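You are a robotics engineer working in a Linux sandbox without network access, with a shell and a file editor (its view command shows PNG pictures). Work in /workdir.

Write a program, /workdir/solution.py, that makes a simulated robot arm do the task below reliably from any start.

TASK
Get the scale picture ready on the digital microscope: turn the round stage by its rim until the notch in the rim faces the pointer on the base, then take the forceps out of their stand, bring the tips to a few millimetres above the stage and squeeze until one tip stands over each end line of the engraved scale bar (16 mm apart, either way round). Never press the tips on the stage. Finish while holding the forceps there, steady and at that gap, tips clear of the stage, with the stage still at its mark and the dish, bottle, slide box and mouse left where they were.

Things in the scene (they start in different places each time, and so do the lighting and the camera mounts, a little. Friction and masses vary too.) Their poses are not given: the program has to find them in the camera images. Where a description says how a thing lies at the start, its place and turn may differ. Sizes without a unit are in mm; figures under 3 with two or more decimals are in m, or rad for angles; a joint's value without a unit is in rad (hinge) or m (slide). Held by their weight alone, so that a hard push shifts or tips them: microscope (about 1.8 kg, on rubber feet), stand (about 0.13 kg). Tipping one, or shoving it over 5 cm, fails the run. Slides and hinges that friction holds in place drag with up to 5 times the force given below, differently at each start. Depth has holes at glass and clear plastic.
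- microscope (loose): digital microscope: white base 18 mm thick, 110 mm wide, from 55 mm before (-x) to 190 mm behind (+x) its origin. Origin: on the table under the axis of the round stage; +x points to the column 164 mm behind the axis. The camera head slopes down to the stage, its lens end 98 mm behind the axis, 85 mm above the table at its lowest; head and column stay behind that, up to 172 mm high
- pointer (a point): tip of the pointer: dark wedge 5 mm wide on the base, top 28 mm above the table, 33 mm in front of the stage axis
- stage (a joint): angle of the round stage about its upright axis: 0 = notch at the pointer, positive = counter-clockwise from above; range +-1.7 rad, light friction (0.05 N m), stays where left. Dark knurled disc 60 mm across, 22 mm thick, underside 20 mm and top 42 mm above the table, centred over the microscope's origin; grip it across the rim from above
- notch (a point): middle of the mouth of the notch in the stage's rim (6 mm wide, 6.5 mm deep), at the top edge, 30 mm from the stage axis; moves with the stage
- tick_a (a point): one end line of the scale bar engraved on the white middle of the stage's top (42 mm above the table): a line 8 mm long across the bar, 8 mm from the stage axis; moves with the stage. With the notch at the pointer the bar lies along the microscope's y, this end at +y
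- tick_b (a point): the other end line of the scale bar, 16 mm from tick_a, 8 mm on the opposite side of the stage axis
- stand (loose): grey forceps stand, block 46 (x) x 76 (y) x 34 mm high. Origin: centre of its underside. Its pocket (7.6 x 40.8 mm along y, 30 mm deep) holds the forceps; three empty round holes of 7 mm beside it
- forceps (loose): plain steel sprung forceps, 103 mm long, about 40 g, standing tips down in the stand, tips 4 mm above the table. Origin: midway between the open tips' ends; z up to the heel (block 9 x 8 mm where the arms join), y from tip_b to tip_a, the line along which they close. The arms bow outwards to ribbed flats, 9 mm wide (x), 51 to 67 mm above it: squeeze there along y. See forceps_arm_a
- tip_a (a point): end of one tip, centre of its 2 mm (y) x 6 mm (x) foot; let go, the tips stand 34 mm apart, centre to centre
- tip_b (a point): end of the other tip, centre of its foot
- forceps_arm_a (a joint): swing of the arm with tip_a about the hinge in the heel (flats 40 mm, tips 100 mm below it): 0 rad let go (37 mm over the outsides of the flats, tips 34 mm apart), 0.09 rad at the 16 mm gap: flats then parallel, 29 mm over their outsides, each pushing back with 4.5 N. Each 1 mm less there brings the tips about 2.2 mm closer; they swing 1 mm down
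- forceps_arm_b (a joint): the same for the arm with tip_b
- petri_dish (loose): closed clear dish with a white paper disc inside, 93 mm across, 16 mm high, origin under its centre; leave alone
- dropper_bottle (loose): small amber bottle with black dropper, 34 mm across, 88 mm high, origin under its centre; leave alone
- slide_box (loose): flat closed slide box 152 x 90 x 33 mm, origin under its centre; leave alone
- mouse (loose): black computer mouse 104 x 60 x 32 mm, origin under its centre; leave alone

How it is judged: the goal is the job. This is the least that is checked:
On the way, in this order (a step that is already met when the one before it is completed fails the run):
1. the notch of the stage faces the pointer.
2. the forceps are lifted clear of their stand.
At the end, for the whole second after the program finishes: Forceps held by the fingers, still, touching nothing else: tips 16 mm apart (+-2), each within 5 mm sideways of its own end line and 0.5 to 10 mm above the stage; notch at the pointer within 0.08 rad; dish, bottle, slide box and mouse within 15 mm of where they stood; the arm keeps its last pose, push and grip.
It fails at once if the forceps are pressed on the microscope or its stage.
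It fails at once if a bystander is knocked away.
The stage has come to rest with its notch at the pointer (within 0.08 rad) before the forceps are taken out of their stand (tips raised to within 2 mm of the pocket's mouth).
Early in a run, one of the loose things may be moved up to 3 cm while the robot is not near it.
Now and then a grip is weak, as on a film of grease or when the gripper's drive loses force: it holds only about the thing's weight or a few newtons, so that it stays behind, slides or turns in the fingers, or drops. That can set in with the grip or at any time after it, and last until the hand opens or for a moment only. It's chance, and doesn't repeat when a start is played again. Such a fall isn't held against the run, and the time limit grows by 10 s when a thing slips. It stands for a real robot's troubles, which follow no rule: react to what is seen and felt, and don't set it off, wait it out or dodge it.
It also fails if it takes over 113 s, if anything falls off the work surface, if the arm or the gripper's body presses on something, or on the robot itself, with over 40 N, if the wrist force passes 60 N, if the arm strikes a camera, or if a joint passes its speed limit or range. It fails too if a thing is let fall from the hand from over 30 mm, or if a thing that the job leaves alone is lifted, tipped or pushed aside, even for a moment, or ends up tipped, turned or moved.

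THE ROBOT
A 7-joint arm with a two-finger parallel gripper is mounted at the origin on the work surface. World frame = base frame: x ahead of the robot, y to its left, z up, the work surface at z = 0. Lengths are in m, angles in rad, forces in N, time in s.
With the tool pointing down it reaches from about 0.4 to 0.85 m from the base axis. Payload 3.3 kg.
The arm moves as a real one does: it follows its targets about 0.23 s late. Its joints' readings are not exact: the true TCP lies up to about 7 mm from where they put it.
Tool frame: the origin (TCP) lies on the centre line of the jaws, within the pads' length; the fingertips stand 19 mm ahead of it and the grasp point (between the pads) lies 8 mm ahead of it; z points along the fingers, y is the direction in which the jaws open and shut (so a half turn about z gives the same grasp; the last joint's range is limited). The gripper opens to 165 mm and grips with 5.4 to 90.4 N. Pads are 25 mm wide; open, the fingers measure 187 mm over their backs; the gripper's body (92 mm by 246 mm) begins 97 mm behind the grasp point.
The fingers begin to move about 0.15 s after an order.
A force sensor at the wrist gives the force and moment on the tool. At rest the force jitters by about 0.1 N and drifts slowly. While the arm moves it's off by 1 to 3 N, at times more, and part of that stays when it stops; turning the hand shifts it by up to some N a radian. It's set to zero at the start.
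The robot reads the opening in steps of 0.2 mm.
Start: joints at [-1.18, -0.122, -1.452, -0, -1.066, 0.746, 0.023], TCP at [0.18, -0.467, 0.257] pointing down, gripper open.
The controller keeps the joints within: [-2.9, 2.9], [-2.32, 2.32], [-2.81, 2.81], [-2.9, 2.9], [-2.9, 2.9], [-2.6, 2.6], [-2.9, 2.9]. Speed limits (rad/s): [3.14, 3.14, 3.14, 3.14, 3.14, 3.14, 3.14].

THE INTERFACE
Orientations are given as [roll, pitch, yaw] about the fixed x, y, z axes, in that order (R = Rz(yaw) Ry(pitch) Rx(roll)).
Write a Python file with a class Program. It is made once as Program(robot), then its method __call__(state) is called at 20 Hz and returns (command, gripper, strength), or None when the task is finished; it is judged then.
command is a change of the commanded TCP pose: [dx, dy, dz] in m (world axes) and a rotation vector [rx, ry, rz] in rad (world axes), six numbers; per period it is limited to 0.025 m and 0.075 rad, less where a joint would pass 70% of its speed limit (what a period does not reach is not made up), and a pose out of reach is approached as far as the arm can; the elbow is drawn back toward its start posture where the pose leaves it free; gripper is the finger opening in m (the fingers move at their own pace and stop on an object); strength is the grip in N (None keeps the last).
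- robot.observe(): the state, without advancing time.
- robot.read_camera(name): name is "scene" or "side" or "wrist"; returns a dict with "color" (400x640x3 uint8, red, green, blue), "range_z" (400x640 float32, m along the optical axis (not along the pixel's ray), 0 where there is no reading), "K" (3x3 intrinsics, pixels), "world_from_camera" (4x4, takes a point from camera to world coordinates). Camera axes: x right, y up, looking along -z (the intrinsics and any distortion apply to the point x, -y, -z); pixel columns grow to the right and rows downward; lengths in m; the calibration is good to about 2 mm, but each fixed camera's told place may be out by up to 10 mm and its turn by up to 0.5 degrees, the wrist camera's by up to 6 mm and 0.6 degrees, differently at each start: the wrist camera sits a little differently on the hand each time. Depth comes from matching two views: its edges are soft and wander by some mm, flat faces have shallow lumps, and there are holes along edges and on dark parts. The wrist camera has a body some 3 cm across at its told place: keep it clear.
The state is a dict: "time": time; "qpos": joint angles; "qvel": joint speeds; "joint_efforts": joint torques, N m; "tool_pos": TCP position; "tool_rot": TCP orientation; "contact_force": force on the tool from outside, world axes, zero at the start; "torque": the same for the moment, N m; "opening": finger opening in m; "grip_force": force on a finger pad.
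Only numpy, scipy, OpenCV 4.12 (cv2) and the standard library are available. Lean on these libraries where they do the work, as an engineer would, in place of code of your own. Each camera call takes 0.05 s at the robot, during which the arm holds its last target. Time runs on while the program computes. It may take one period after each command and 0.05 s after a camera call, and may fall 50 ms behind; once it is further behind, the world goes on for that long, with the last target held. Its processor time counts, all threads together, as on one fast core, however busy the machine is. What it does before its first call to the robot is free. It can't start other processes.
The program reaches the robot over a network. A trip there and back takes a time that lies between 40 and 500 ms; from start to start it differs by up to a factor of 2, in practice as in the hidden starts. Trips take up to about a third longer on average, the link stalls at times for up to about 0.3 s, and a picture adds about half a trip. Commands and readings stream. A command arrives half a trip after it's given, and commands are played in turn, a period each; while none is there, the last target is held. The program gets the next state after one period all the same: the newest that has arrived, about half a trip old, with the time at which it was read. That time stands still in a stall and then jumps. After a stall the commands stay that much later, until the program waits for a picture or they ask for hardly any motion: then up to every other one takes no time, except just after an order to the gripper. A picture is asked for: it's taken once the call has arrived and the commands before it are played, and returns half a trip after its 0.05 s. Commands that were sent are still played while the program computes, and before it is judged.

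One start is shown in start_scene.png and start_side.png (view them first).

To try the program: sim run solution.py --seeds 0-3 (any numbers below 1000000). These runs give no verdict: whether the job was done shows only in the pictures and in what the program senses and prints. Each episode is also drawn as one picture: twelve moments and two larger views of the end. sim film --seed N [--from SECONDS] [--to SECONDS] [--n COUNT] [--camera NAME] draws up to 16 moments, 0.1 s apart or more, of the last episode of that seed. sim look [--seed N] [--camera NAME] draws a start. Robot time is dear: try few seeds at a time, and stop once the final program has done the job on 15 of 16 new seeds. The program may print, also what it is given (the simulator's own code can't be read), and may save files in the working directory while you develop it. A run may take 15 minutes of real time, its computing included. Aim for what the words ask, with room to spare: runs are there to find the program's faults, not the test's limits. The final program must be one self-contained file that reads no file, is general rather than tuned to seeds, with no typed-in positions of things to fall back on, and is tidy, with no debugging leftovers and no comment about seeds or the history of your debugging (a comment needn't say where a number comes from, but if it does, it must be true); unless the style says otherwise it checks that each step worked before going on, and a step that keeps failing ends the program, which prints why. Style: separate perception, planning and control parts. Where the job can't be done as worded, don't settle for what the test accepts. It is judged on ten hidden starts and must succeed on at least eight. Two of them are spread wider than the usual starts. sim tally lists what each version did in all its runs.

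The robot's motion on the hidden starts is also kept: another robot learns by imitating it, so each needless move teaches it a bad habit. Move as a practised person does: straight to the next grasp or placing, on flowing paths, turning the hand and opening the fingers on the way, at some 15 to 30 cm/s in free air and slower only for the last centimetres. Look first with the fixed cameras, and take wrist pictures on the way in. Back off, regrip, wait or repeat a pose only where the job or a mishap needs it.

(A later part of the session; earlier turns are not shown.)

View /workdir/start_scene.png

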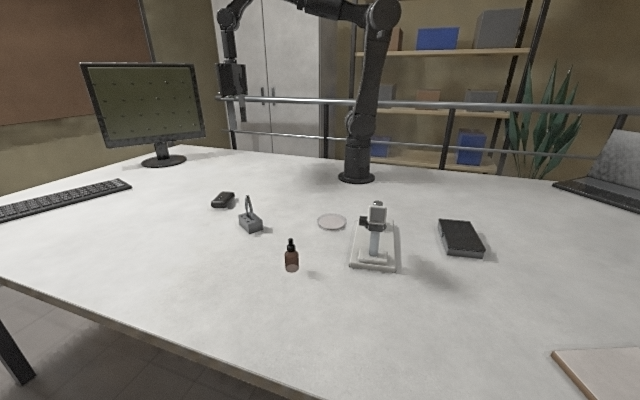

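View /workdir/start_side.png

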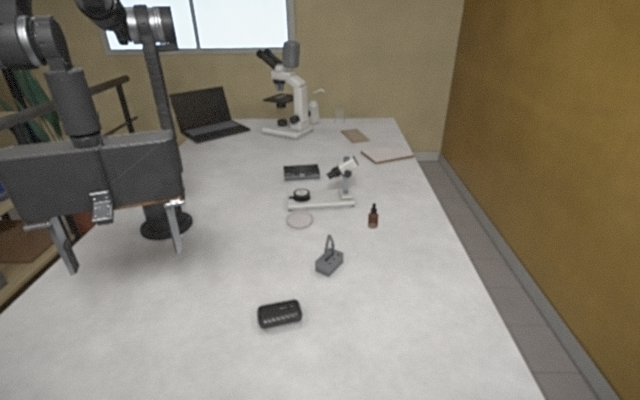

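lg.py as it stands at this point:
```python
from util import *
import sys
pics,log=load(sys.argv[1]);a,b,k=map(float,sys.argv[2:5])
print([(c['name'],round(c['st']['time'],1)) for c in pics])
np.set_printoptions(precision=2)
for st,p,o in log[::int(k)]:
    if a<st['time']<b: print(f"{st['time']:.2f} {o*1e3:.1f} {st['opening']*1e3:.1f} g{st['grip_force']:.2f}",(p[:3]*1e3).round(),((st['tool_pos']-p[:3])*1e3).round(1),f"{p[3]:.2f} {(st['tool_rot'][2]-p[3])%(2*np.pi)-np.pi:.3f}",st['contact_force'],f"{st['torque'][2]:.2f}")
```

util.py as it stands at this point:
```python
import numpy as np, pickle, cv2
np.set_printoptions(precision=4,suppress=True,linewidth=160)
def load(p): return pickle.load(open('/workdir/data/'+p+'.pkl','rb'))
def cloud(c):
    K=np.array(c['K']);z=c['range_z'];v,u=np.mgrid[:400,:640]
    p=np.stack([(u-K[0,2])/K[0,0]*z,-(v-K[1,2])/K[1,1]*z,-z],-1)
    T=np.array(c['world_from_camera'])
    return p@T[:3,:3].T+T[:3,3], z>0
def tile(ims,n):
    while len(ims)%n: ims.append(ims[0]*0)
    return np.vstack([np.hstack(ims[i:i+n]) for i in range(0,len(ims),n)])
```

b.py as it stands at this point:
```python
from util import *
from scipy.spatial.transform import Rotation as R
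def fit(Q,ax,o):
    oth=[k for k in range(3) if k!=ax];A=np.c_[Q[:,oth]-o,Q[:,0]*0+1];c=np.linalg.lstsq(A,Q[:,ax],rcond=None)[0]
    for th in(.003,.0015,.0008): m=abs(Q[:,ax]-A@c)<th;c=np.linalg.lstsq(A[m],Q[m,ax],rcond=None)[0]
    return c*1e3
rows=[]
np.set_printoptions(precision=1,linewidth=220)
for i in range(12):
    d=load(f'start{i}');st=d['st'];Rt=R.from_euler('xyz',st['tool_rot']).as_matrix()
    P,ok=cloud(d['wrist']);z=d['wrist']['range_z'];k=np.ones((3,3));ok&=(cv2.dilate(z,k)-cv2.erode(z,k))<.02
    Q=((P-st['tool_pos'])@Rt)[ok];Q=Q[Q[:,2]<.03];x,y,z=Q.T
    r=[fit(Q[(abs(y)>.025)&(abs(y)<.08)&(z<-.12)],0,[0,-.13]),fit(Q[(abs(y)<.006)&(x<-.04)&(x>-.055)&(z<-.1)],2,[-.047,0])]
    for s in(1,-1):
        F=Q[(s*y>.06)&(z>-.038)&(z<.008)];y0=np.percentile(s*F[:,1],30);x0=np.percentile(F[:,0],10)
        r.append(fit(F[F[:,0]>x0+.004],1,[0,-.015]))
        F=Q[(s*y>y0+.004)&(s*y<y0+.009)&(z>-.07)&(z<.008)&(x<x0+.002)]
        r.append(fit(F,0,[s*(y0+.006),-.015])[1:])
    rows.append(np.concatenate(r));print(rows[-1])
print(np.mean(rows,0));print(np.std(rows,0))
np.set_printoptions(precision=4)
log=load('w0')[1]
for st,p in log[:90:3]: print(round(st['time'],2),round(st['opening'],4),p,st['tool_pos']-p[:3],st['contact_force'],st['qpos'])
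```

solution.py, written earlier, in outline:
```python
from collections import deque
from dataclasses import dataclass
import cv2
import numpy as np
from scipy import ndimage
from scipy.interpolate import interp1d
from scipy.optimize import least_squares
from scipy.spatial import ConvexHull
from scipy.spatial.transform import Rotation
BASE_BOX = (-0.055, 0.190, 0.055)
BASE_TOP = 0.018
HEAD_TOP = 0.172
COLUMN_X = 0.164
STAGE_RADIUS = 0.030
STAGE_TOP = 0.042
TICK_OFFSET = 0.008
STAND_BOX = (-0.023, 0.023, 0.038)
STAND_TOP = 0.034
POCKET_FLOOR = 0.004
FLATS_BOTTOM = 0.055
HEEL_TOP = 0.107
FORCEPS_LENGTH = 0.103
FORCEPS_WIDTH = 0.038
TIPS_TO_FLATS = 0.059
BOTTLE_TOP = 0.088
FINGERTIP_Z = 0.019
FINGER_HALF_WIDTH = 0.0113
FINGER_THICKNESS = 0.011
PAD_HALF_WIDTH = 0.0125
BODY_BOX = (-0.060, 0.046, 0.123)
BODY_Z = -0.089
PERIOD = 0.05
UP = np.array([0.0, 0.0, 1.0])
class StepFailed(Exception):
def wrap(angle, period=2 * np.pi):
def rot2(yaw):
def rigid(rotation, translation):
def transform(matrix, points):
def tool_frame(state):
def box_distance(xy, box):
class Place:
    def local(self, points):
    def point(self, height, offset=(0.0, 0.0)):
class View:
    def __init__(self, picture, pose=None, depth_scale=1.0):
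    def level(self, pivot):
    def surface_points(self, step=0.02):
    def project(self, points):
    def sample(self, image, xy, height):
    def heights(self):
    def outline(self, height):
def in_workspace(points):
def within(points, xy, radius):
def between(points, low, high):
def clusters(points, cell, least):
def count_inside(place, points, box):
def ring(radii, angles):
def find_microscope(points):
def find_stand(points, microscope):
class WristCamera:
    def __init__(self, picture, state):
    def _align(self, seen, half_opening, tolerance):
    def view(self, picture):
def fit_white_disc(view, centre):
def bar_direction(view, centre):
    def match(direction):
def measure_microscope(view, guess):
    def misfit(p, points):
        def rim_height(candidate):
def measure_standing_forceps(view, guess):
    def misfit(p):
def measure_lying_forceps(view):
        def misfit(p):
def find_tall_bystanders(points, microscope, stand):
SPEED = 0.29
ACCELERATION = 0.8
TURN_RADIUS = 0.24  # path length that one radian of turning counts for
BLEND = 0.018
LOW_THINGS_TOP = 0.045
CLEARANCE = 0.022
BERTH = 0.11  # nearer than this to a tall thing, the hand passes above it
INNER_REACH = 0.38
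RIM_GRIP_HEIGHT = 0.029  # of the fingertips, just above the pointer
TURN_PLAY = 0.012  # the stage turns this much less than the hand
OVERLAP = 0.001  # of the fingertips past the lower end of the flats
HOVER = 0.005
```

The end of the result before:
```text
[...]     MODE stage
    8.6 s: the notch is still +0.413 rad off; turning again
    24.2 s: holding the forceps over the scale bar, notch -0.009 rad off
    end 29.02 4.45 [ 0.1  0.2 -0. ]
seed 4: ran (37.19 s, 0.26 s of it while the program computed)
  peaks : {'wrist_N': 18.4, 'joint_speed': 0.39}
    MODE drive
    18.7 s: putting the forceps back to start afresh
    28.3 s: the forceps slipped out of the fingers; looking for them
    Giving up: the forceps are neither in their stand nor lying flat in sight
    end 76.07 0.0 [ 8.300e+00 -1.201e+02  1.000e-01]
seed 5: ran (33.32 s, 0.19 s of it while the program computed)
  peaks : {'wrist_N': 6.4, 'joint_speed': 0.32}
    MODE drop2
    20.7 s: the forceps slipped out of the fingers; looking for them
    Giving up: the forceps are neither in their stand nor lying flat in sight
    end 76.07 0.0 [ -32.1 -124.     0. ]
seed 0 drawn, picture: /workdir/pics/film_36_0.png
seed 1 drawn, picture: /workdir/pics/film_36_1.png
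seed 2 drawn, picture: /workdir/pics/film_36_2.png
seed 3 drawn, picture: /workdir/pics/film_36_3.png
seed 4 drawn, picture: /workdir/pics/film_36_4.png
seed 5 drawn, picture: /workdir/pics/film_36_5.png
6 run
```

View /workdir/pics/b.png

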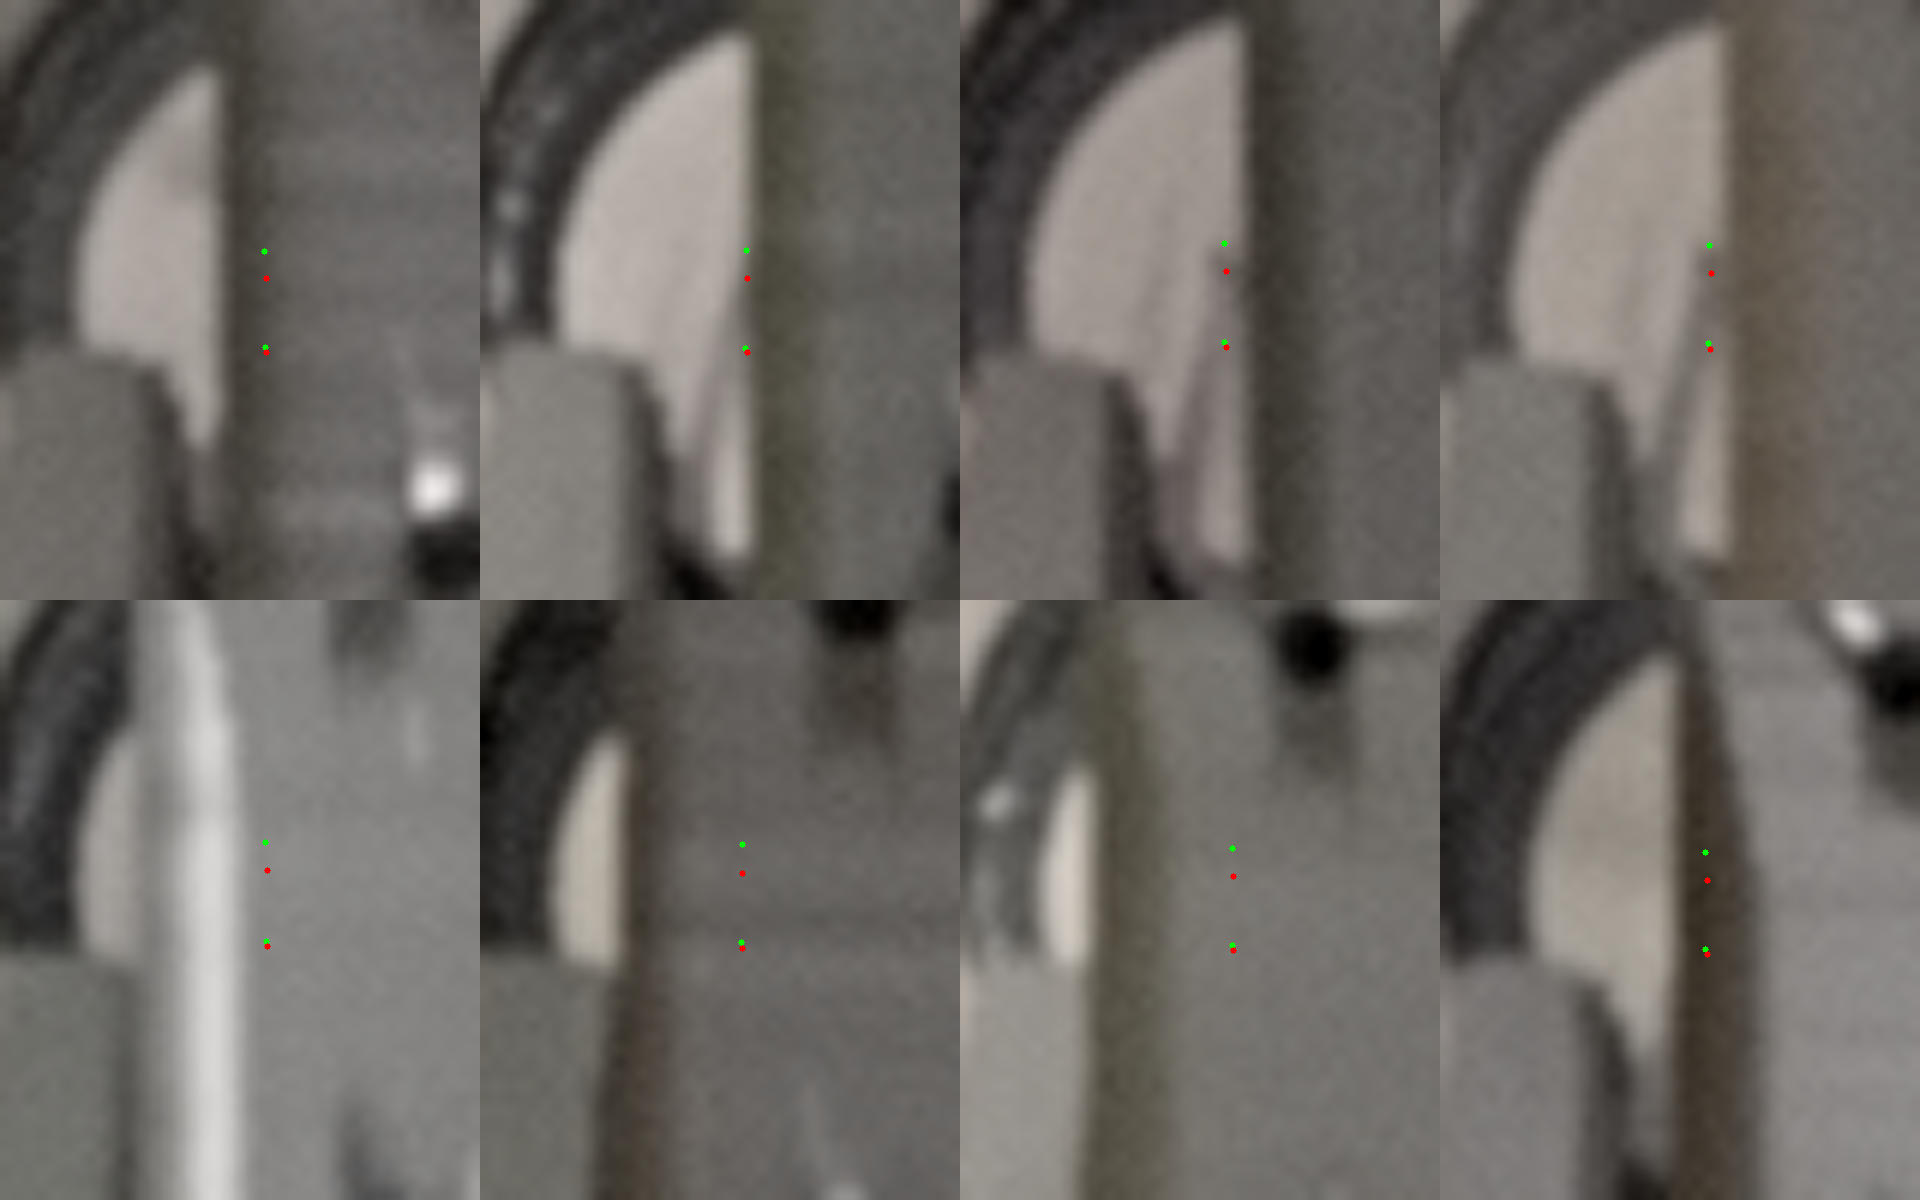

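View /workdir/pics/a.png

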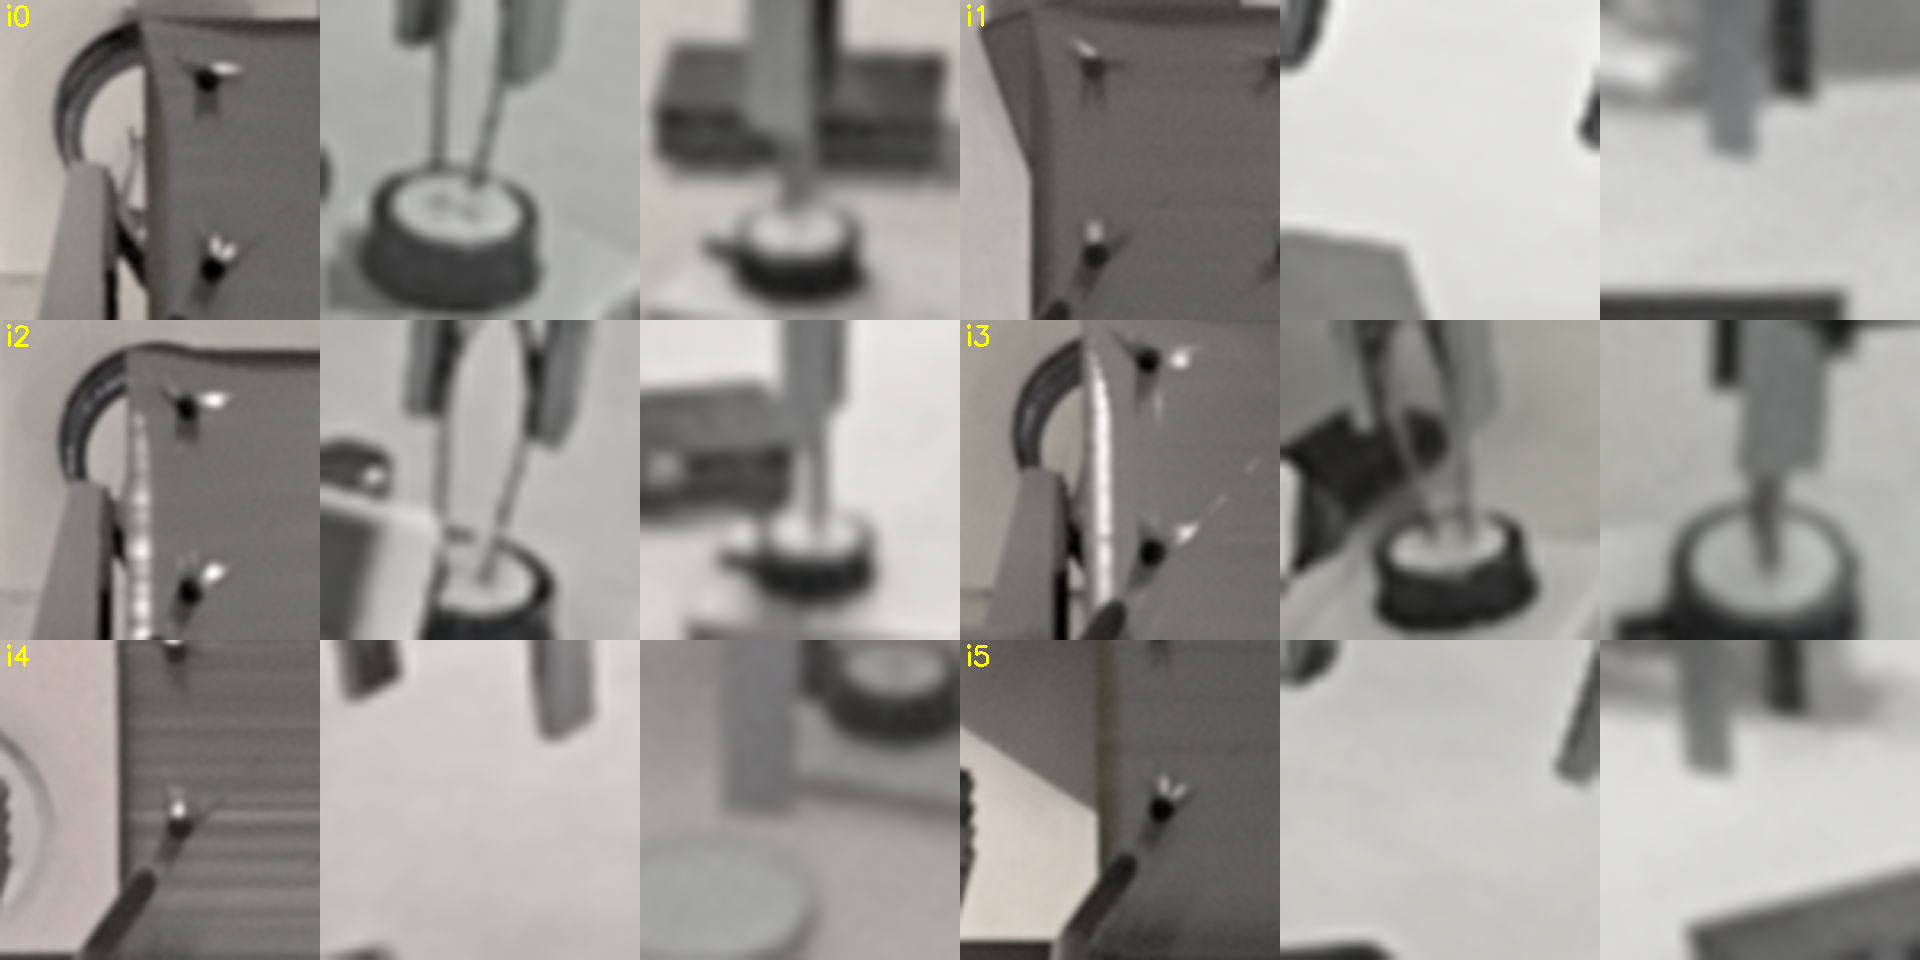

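```bash
cd /workdir; python3 lg.py i0 17.5 21.5 3; python3 lg.py i4 15 29 5
cat > b.py <<'E'
from util import *
ims=[]
for n,ks in(('i1',(6,7,8)),('i4',(6,7,8)),('i5',(6,7,8))):
    pics,log=load(n);ims+=[pics[k]['color'][...,::-1] for k in ks]
ims+=[load(n)[0][-1]['color'][...,::-1] for n in('i1','i4','i5')]
cv2.imwrite('pics/a.png',tile(ims,3))
E
python3 b.py
```

View /workdir/pics/a.png

```text
[('scene', 0.3), ('side', 0.7), ('wrist', 1.3), ('wrist', 4.6), ('wrist', 9.2), ('wrist', 11.2), ('wrist', 16.6), ('wrist', 21.8), ('wrist', 25.0), ('scene', 25.4), ('side', 25.8)]
17.60 76.0 76.1 g0.00 [500. -48. 150.] [-73.7  32.2   4.8] 0.54 -0.538 [-2.4   0.36 -2.05] -0.02
17.74 76.0 76.1 g0.00 [513. -53. 149.] [-64.3  29.    4.7] 0.64 -0.477 [-3.   -2.12 -0.84] -0.03
17.90 76.0 76.1 g0.00 [523. -58. 142.] [-52.8  24.    9.6] 0.72 -0.389 [-2.07  0.   -0.51] -0.03
18.02 76.0 76.1 g0.00 [527. -59. 120.] [-42.   18.9  29.9] 0.75 -0.308 [-4.24 -2.   -0.91] -0.02
18.19 76.0 76.1 g0.00 [528. -59. 101.] [-25.5  10.9  47. ] 0.75 -0.183 [-3.74 -4.12 -0.77] -0.03
18.34 76.0 76.1 g0.00 [528. -59.  88.] [-13.5   5.9  56.9] 0.75 -0.094 [-2.55 -2.33  2.11] -0.04
18.50 76.0 76.1 g0.00 [528. -59.  80.] [-4.4  2.3 53.1] 0.75 -0.031 [-2.69 -3.14  0.03] -0.02
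18.64 76.0 76.1 g0.00 [528. -59.  77.] [-0.8  1.  39.3] 0.75 -0.009 [-3.06 -1.45 -0.31] -0.04
18.80 30.5 76.1 g0.00 [528. -59.  77.] [-0.3  0.7 22.4] 0.75 -0.002 [-2.66 -1.19  0.48] -0.03
18.93 30.5 76.1 g0.00 [528. -59.  77.] [-0.1  0.6 12.5] 0.75 0.000 [-1.98 -2.56 -0.19] -0.04
19.07 30.5 76.1 g0.00 [528. -59.  77.] [-0.   0.5  5. ] 0.75 0.000 [-3.44 -2.8  -0.5 ] -0.03
19.25 30.5 63.4 g0.00 [528. -59.  77.] [0.1 0.5 1.2] 0.75 0.000 [-3.2  -2.44  0.13] -0.03
19.38 30.5 35.7 g1.05 [528. -59.  77.] [0.3 0.3 0.5] 0.75 0.000 [-2.45 -3.07 -0.39] -0.03
19.53 30.5 30.7 g3.29 [528. -59.  81.] [-0.2  0.4 -3.7] 0.75 0.001 [-2.87 -2.4   0.48] -0.03
19.69 30.5 30.5 g3.31 [528. -59. 102.] [ -0.2   0.7 -24.3] 0.75 0.001 [-2.54 -2.41  0.98] -0.03
19.85 30.5 30.5 g3.38 [527. -59. 134.] [  0.1  -0.1 -56.7] 0.75 0.005 [-2.78 -2.45  1.17] -0.04
20.00 30.5 30.5 g3.34 [523. -50. 153.] [  4.7  -9.2 -75.2] 0.70 0.052 [-2.46 -2.37 -1.25] -0.03
20.15 30.5 30.5 g3.35 [510. -26. 155.] [ 16.2 -33.3 -64.8] 0.58 0.176 [-2.44 -3.93 -0.98] -0.03
20.30 30.5 30.5 g3.34 [493.   9. 152.] [ 35.1 -67.6 -36.2] 0.40 0.350 [-2.12 -1.89 -0.18] -0.04
20.46 30.5 30.5 g3.34 [475.  43. 149.] [ 51.  -99.   -9.1] 0.22 0.499 [-2.87 -3.03  0.55] -0.02
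20.55 30.5 30.5 g3.34 [457.  78. 147.] [  64.8 -125.6    1.9] 0.04 0.636 [-3.27 -3.75 -0.77] -0.04
20.73 30.5 30.5 g3.34 [440. 112. 144.] [  69.3 -131.6   11.2] -0.14 0.670 [-3.63 -3.24 -3.29] -0.03
20.88 30.5 30.5 g3.34 [426. 139. 142.] [  66.  -124.2   12.3] -0.28 0.636 [-1.23 -2.69 -0.91] -0.02
21.02 30.5 30.5 g3.34 [418. 155. 141.] [  57.9 -107.9   11.4] -0.36 0.554 [-3.67 -1.34 -0.36] -0.02
21.18 30.5 30.5 g3.34 [415. 160. 140.] [ 42.3 -76.7   9.1] -0.39 0.394 [-1.52 -1.8   0.12] -0.03
[('scene', 0.5), ('side', 1.1), ('wrist', 1.8), ('wrist', 5.3), ('wrist', 11.0), ('wrist', 12.9), ('wrist', 17.8), ('wrist', 23.8), ('wrist', 30.6), ('wrist', 31.9), ('wrist', 33.7), ('wrist', 34.5), ('scene', 35.1), ('side', 35.7)]
15.23 30.5 31.1 g3.04 [ 616. -204.   77.] [0.3 0.4 0.3] -0.12 0.000 [ 1.09 -0.59  0.51] -0.01
15.48 30.5 30.5 g3.15 [ 616. -204.  102.] [  0.6   0.6 -24.7] -0.12 0.001 [ 0.68 -0.56  1.42] -0.01
15.72 30.5 30.5 g3.17 [ 613. -197.  152.] [  3.6  -6.6 -74.6] -0.13 0.003 [ 0.9  -0.67  2.46] -0.00
15.93 30.5 30.5 g3.12 [ 590. -144.  167.] [ 25.4 -58.9 -89.5] -0.14 0.018 [ 1.95 -0.59 -1.35] -0.02
16.21 30.5 30.5 g3.13 [562. -78. 176.] [  53.5 -125.2  -67.5] -0.16 0.035 [-0.62  0.24 -0.83] -0.02
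16.46 30.5 30.5 g3.12 [534. -13. 162.] [  77.  -180.9  -12.6] -0.18 0.045 [ 0.52 -2.   -0.25] 0.00
16.73 30.5 30.5 g3.12 [510.  42. 147.] [  78.2 -179.    24.3] -0.19 0.048 [ 1.41 -0.5  -1.22] -0.01
16.98 30.5 30.5 g3.12 [500.  65. 140.] [  62.2 -139.5   35.9] -0.20 0.038 [ 1.37 -1.89  0.29] -0.01
17.98 30.5 35.0 g1.07 [500.  67. 149.] [-0.4 -1.1 -8.1] -0.20 0.001 [ 1.05 -0.57 -0.41] -0.01
18.18 30.5 35.0 g1.07 [500.  67. 160.] [  0.4  -0.7 -19.9] -0.20 0.000 [ 0.87 -0.83 -0.28] -0.01
18.48 30.5 35.0 g1.08 [500.  67. 160.] [ -0.7  -0.3 -19.9] -0.20 0.000 [ 0.71  0.   -0.77] -0.02
18.71 30.5 35.0 g1.07 [500.  67. 161.] [-1.2  0.3 -8.7] -0.20 0.000 [ 1.17 -0.5   0.02] 0.01
18.98 30.5 35.0 g1.07 [509.  45. 181.] [ -9.   21.9 -22.3] -0.19 -0.006 [ 0.78 -0.65 -0.23] -0.01
19.21 30.5 35.0 g1.07 [536. -18. 189.] [-36.2  85.  -29. ] -0.18 -0.023 [ 0.76 -0.53 -0.42] -0.02
19.47 30.5 35.0 g1.07 [564. -84. 192.] [-62.9 147.4 -22.8] -0.16 -0.038 [-0.07  0.68 -1.6 ] -0.01
19.68 30.5 35.0 g1.07 [ 590. -144.  176.] [-76.7 178.1   6.5] -0.14 -0.047 [ 0.52 -0.64  0.82] -0.01
19.95 30.5 35.0 g1.07 [ 610. -190.  161.] [-68.3 160.5  30.7] -0.13 -0.043 [ 1.49 -1.28 -1.38] -0.01
20.22 30.5 35.0 g1.07 [ 616. -204.  124.] [-43.1 105.   64.6] -0.12 -0.029 [3.34 0.73 0.77] -0.02
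20.48 30.5 35.0 g1.07 [ 616. -204.   94.] [-18.9  43.5  78.9] -0.12 -0.019 [ 0.02 -2.71  1.21] -0.01
20.71 30.5 35.0 g1.08 [ 616. -204.   81.] [-5.2 10.3 71.9] -0.12 -0.009 [-0.18 -2.5  -0.26] -0.01
20.98 30.5 35.0 g1.08 [ 616. -204.   79.] [ 0.1  1.3 36.4] -0.12 -0.001 [ 1.66 -1.1  -2.05] -0.01
21.19 30.5 35.0 g1.03 [ 616. -204.   79.] [-0.   0.9 17.2] -0.12 0.001 [0.78 0.22 1.63] -0.01
21.43 30.5 35.0 g0.97 [ 616. -204.   79.] [-0.4  0.7  4. ] -0.12 0.001 [0.91 0.   1.84] -0.02
21.68 52.0 35.0 g0.88 [ 616. -204.   79.] [0.1 0.6 0.5] -0.12 0.001 [0.61 0.02 2.07] 0.00
21.96 52.0 35.0 g0.87 [ 616. -204.   88.] [ 0.3  0.6 -8.6] -0.12 0.001 [ 0.68 -0.14  2.3 ] -0.02
22.22 52.0 46.3 g0.00 [ 616. -204.  128.] [  0.6   0.5 -48.7] -0.12 0.001 [ 1.3  -0.12 -0.3 ] -0.01
22.47 76.0 51.9 g0.00 [ 615. -205.  140.] [  1.8   0.6 -61. ] -0.12 0.000 [ 1.08 -0.12  0.17] -0.01
22.72 76.0 52.1 g0.00 [ 594. -229.  150.] [ 19.6  25.4 -53.5] -0.12 0.000 [-0.07 -1.02  0.59] -0.01
22.97 76.0 52.1 g0.00 [ 567. -258.  152.] [ 49.6  53.9 -22.3] -0.12 0.000 [ 1.37 -0.83  0.51] -0.01
23.89 52.0 76.1 g0.00 [ 563. -263.  152.] [-0.1  0.3 -0. ] -0.14 0.013 [ 0.87 -0.5   0.22] -0.01
24.14 52.0 76.1 g0.00 [ 568. -257.  152.] [-4.2 -5.3  0.4] -0.30 0.181 [ 1.36 -0.4   0.12] -0.03
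24.39 52.0 75.7 g0.00 [ 576. -249.  151.] [-12.5 -13.7   1.2] -0.57 0.452 [ 0.99 -0.38 -0.25] -0.03
24.60 52.0 52.6 g0.00 [ 584. -241.  150.] [-21.8 -20.    2. ] -0.85 0.669 [ 0.53  0.52 -0.86] -0.02
24.89 52.0 52.1 g0.00 [ 592. -232.  150.] [-20.1 -20.    2.3] -1.12 0.711 [ 0.79 -0.85  0.19] -0.02
25.12 52.0 52.1 g0.00 [ 599. -225.  149.] [-19.9 -19.2   1.8] -1.35 0.722 [ 1.03 -0.53 -0.29] -0.00
25.40 52.0 52.1 g0.00 [ 604. -219.  148.] [-17.4 -14.7   1. ] -1.53 0.609 [ 0.27  0.61 -0.74] -0.01
25.65 52.0 52.1 g0.00 [ 607. -216.  143.] [-14.5 -12.1   5. ] -1.65 0.465 [-0.41 -1.03 -2.75] -0.00
25.87 52.0 52.1 g0.00 [ 609. -214.  105.] [-10.3  -9.9  42.9] -1.69 0.309 [-0.06 -1.55 -0.8 ] -0.01
26.10 52.0 52.1 g0.00 [ 609. -214.   74.] [-6.1 -5.  72.2] -1.69 0.148 [-0.52 -0.5   0.43] 0.01
26.40 52.0 52.1 g0.00 [ 609. -214.   57.] [-1.2 -1.1 72.6] -1.69 0.027 [-1.77 -0.74 -1.44] 0.00
26.64 28.9 52.1 g0.00 [ 609. -214.   54.] [ 0.2 -0.  43.2] -1.69 0.005 [ 0.2  -0.17 -0.33] 0.01
26.88 28.9 52.1 g0.00 [ 609. -214.   54.] [ 0.7  0.5 17.6] -1.69 0.001 [-0.86  1.42  0.14] 0.01
27.14 28.9 52.1 g3.61 [ 609. -214.   54.] [ 0.7 -0.3  4.2] -1.69 0.006 [-1.34 -1.23  7.94] 0.04
27.38 28.9 29.6 g8.98 [ 609. -214.   54.] [2.5 1.  5. ] -1.69 0.009 [ 0.4  -3.15 17.52] -0.20
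27.65 28.9 29.0 g8.73 [ 609. -214.   78.] [  2.6   1.1 -18.9] -1.69 0.009 [ 0.26 -3.29 17.22] -0.19
27.89 28.9 28.8 g8.36 [ 607. -210.  126.] [  4.3  -3.5 -66.9] -1.66 -0.015 [ 0.19 -3.14 16.59] -0.18
28.14 28.9 28.8 g4.50 [ 594. -177.  134.] [ 17.3 -36.9 -74.8] -1.49 -0.194 [2.38 0.48 8.74] -0.40
28.32 76.0 28.8 g0.00 [ 584. -157.  142.] [ 23.6 -54.3 -72.3] -1.35 -0.341 [-0.2  -1.85 -1.07] 0.01
28.55 76.0 28.8 g0.00 [ 575. -163.  149.] [ 31.9 -50.1 -35.9] -1.15 -0.521 [-2.59 -1.59  0.81] 0.10
28.88 76.0 28.8 g0.00 [ 562. -171.  150.] [ 30.7  -1.7 -14.7] -0.88 -0.586 [0.33 0.88 0.71] 0.03
```

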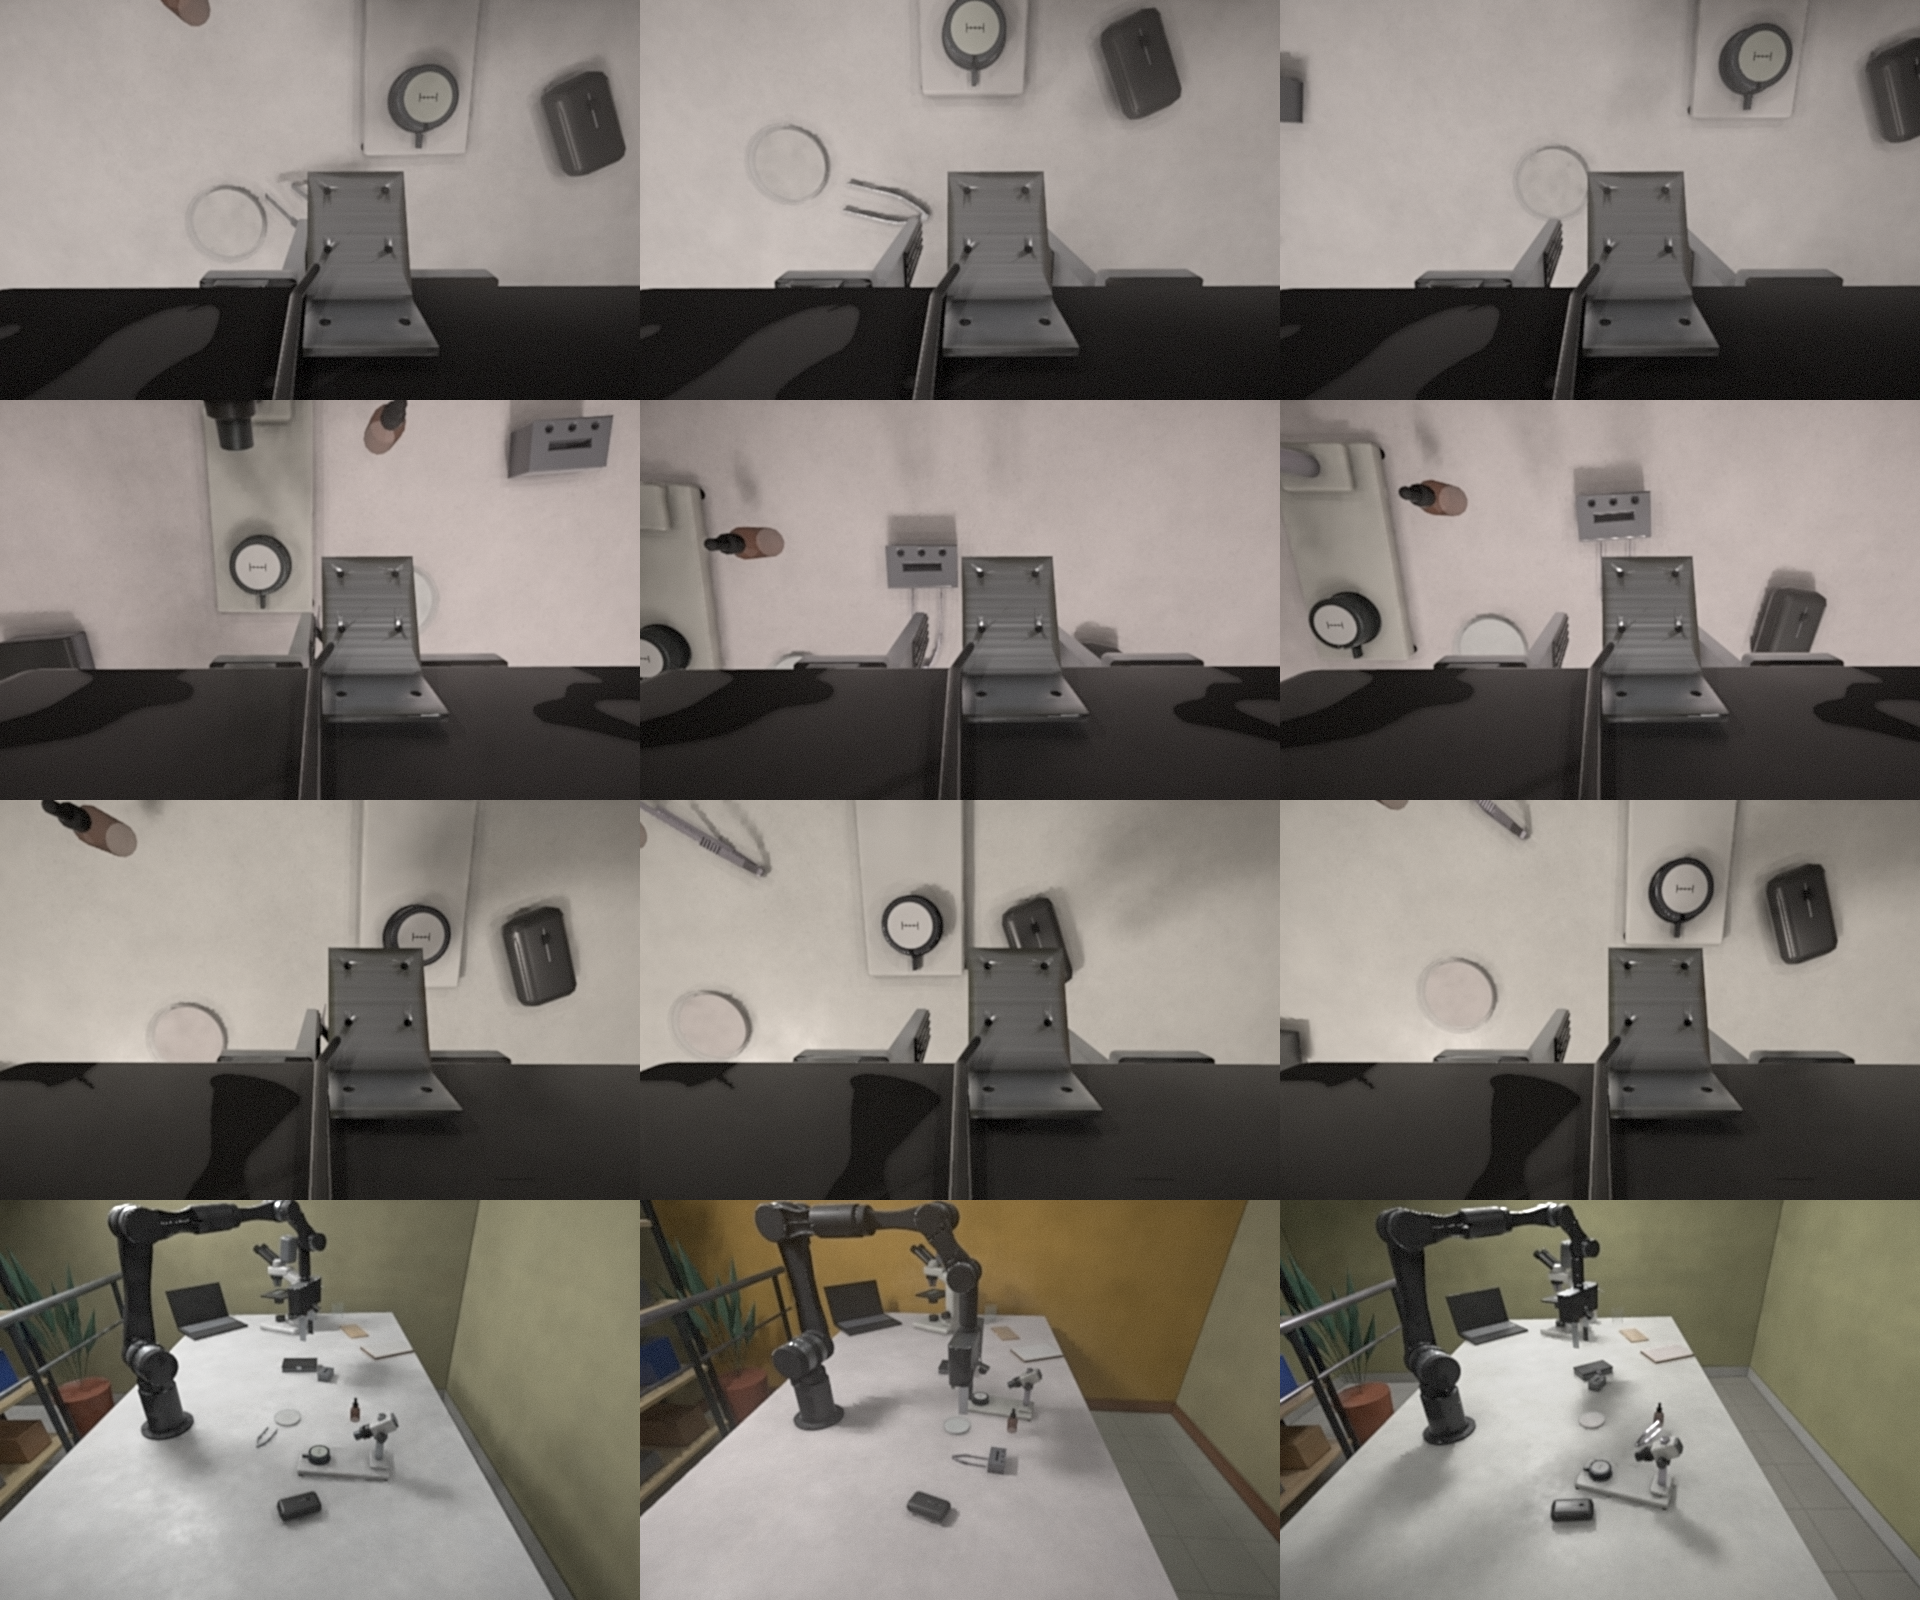

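```bash
cd /workdir; cat > b.py <<'E'
from util import *
import solution as S
ims=[]
for n,k,u,w in(('i1',7,245,200),('i4',7,285,200),('i5',7,70,50),('i1',-1,266,236),('i4',-1,330,260),('i4',-2,230,215)):
    pics,log=load(n);W=S.WristCamera(pics[2],pics[2]['st']);c=pics[k]
    v=W.view(c) if k>0 else S.View(c)
    if k<0:v.level(v.pose[:3,3])
    h=cv2.applyColorMap(np.clip((v.points[...,2]+.002)/.016*255,0,255).astype('u1'),cv2.COLORMAP_TURBO);h[~v.valid]=0
    s=np.s_[w-45:w+45,u-60:u+60]
    ims+=[cv2.resize(x[s],None,fx=4,fy=4,interpolation=0) for x in(c['color'][...,::-1],h)]
cv2.imwrite('pics/a.png',tile(ims,4))
E
python3 b.py; for i in 4 5 6 7 8 9 10 11; do python3 - <<E
from util import *
l=load('r$i')[1];k=[j for j,(s,p,o) in enumerate(l) if s['opening']<.031][0];print(np.round([s['grip_force'] for s,_,_ in l[k:k+30:2]],2))
E
done
```

View /workdir/pics/a.png

```text
[3.22 3.07 3.14 3.15 3.14 3.13 3.12 3.13 3.13 3.13 3.13 3.12 3.13 3.12 3.13]
[3.25 3.42 3.44 3.45 3.45 3.46 3.46 3.46 3.18 3.16 3.16 3.16 3.16 3.16 3.16]
[3.24 3.05 3.07 3.07 3.08 3.07 3.06 3.15 3.15 3.15 3.14 3.14 3.14 3.14 3.14]
[3.22 3.32 3.46 3.54 3.54 3.54 3.54 3.15 3.15 3.15 3.15 3.15 3.15 3.15 3.15]
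[3.3  3.28 3.21 3.21 3.22 3.22 3.18 3.14 3.14 3.14 3.14 3.13 3.14 3.14 3.14]
[3.25 3.55 3.65 3.68 3.68 3.68 3.56 3.16 3.16 3.15 3.15 3.15 3.15 3.15 3.15]
[3.25 3.21 3.28 3.27 3.27 3.27 3.27 3.07 3.13 3.12 3.12 3.12 3.12 3.12 3.12]
[3.3  2.99 3.16 3.12 3.15 3.13 3.13 3.14 3.13 3.13 3.13 3.13 3.13 3.13 3.13]
```

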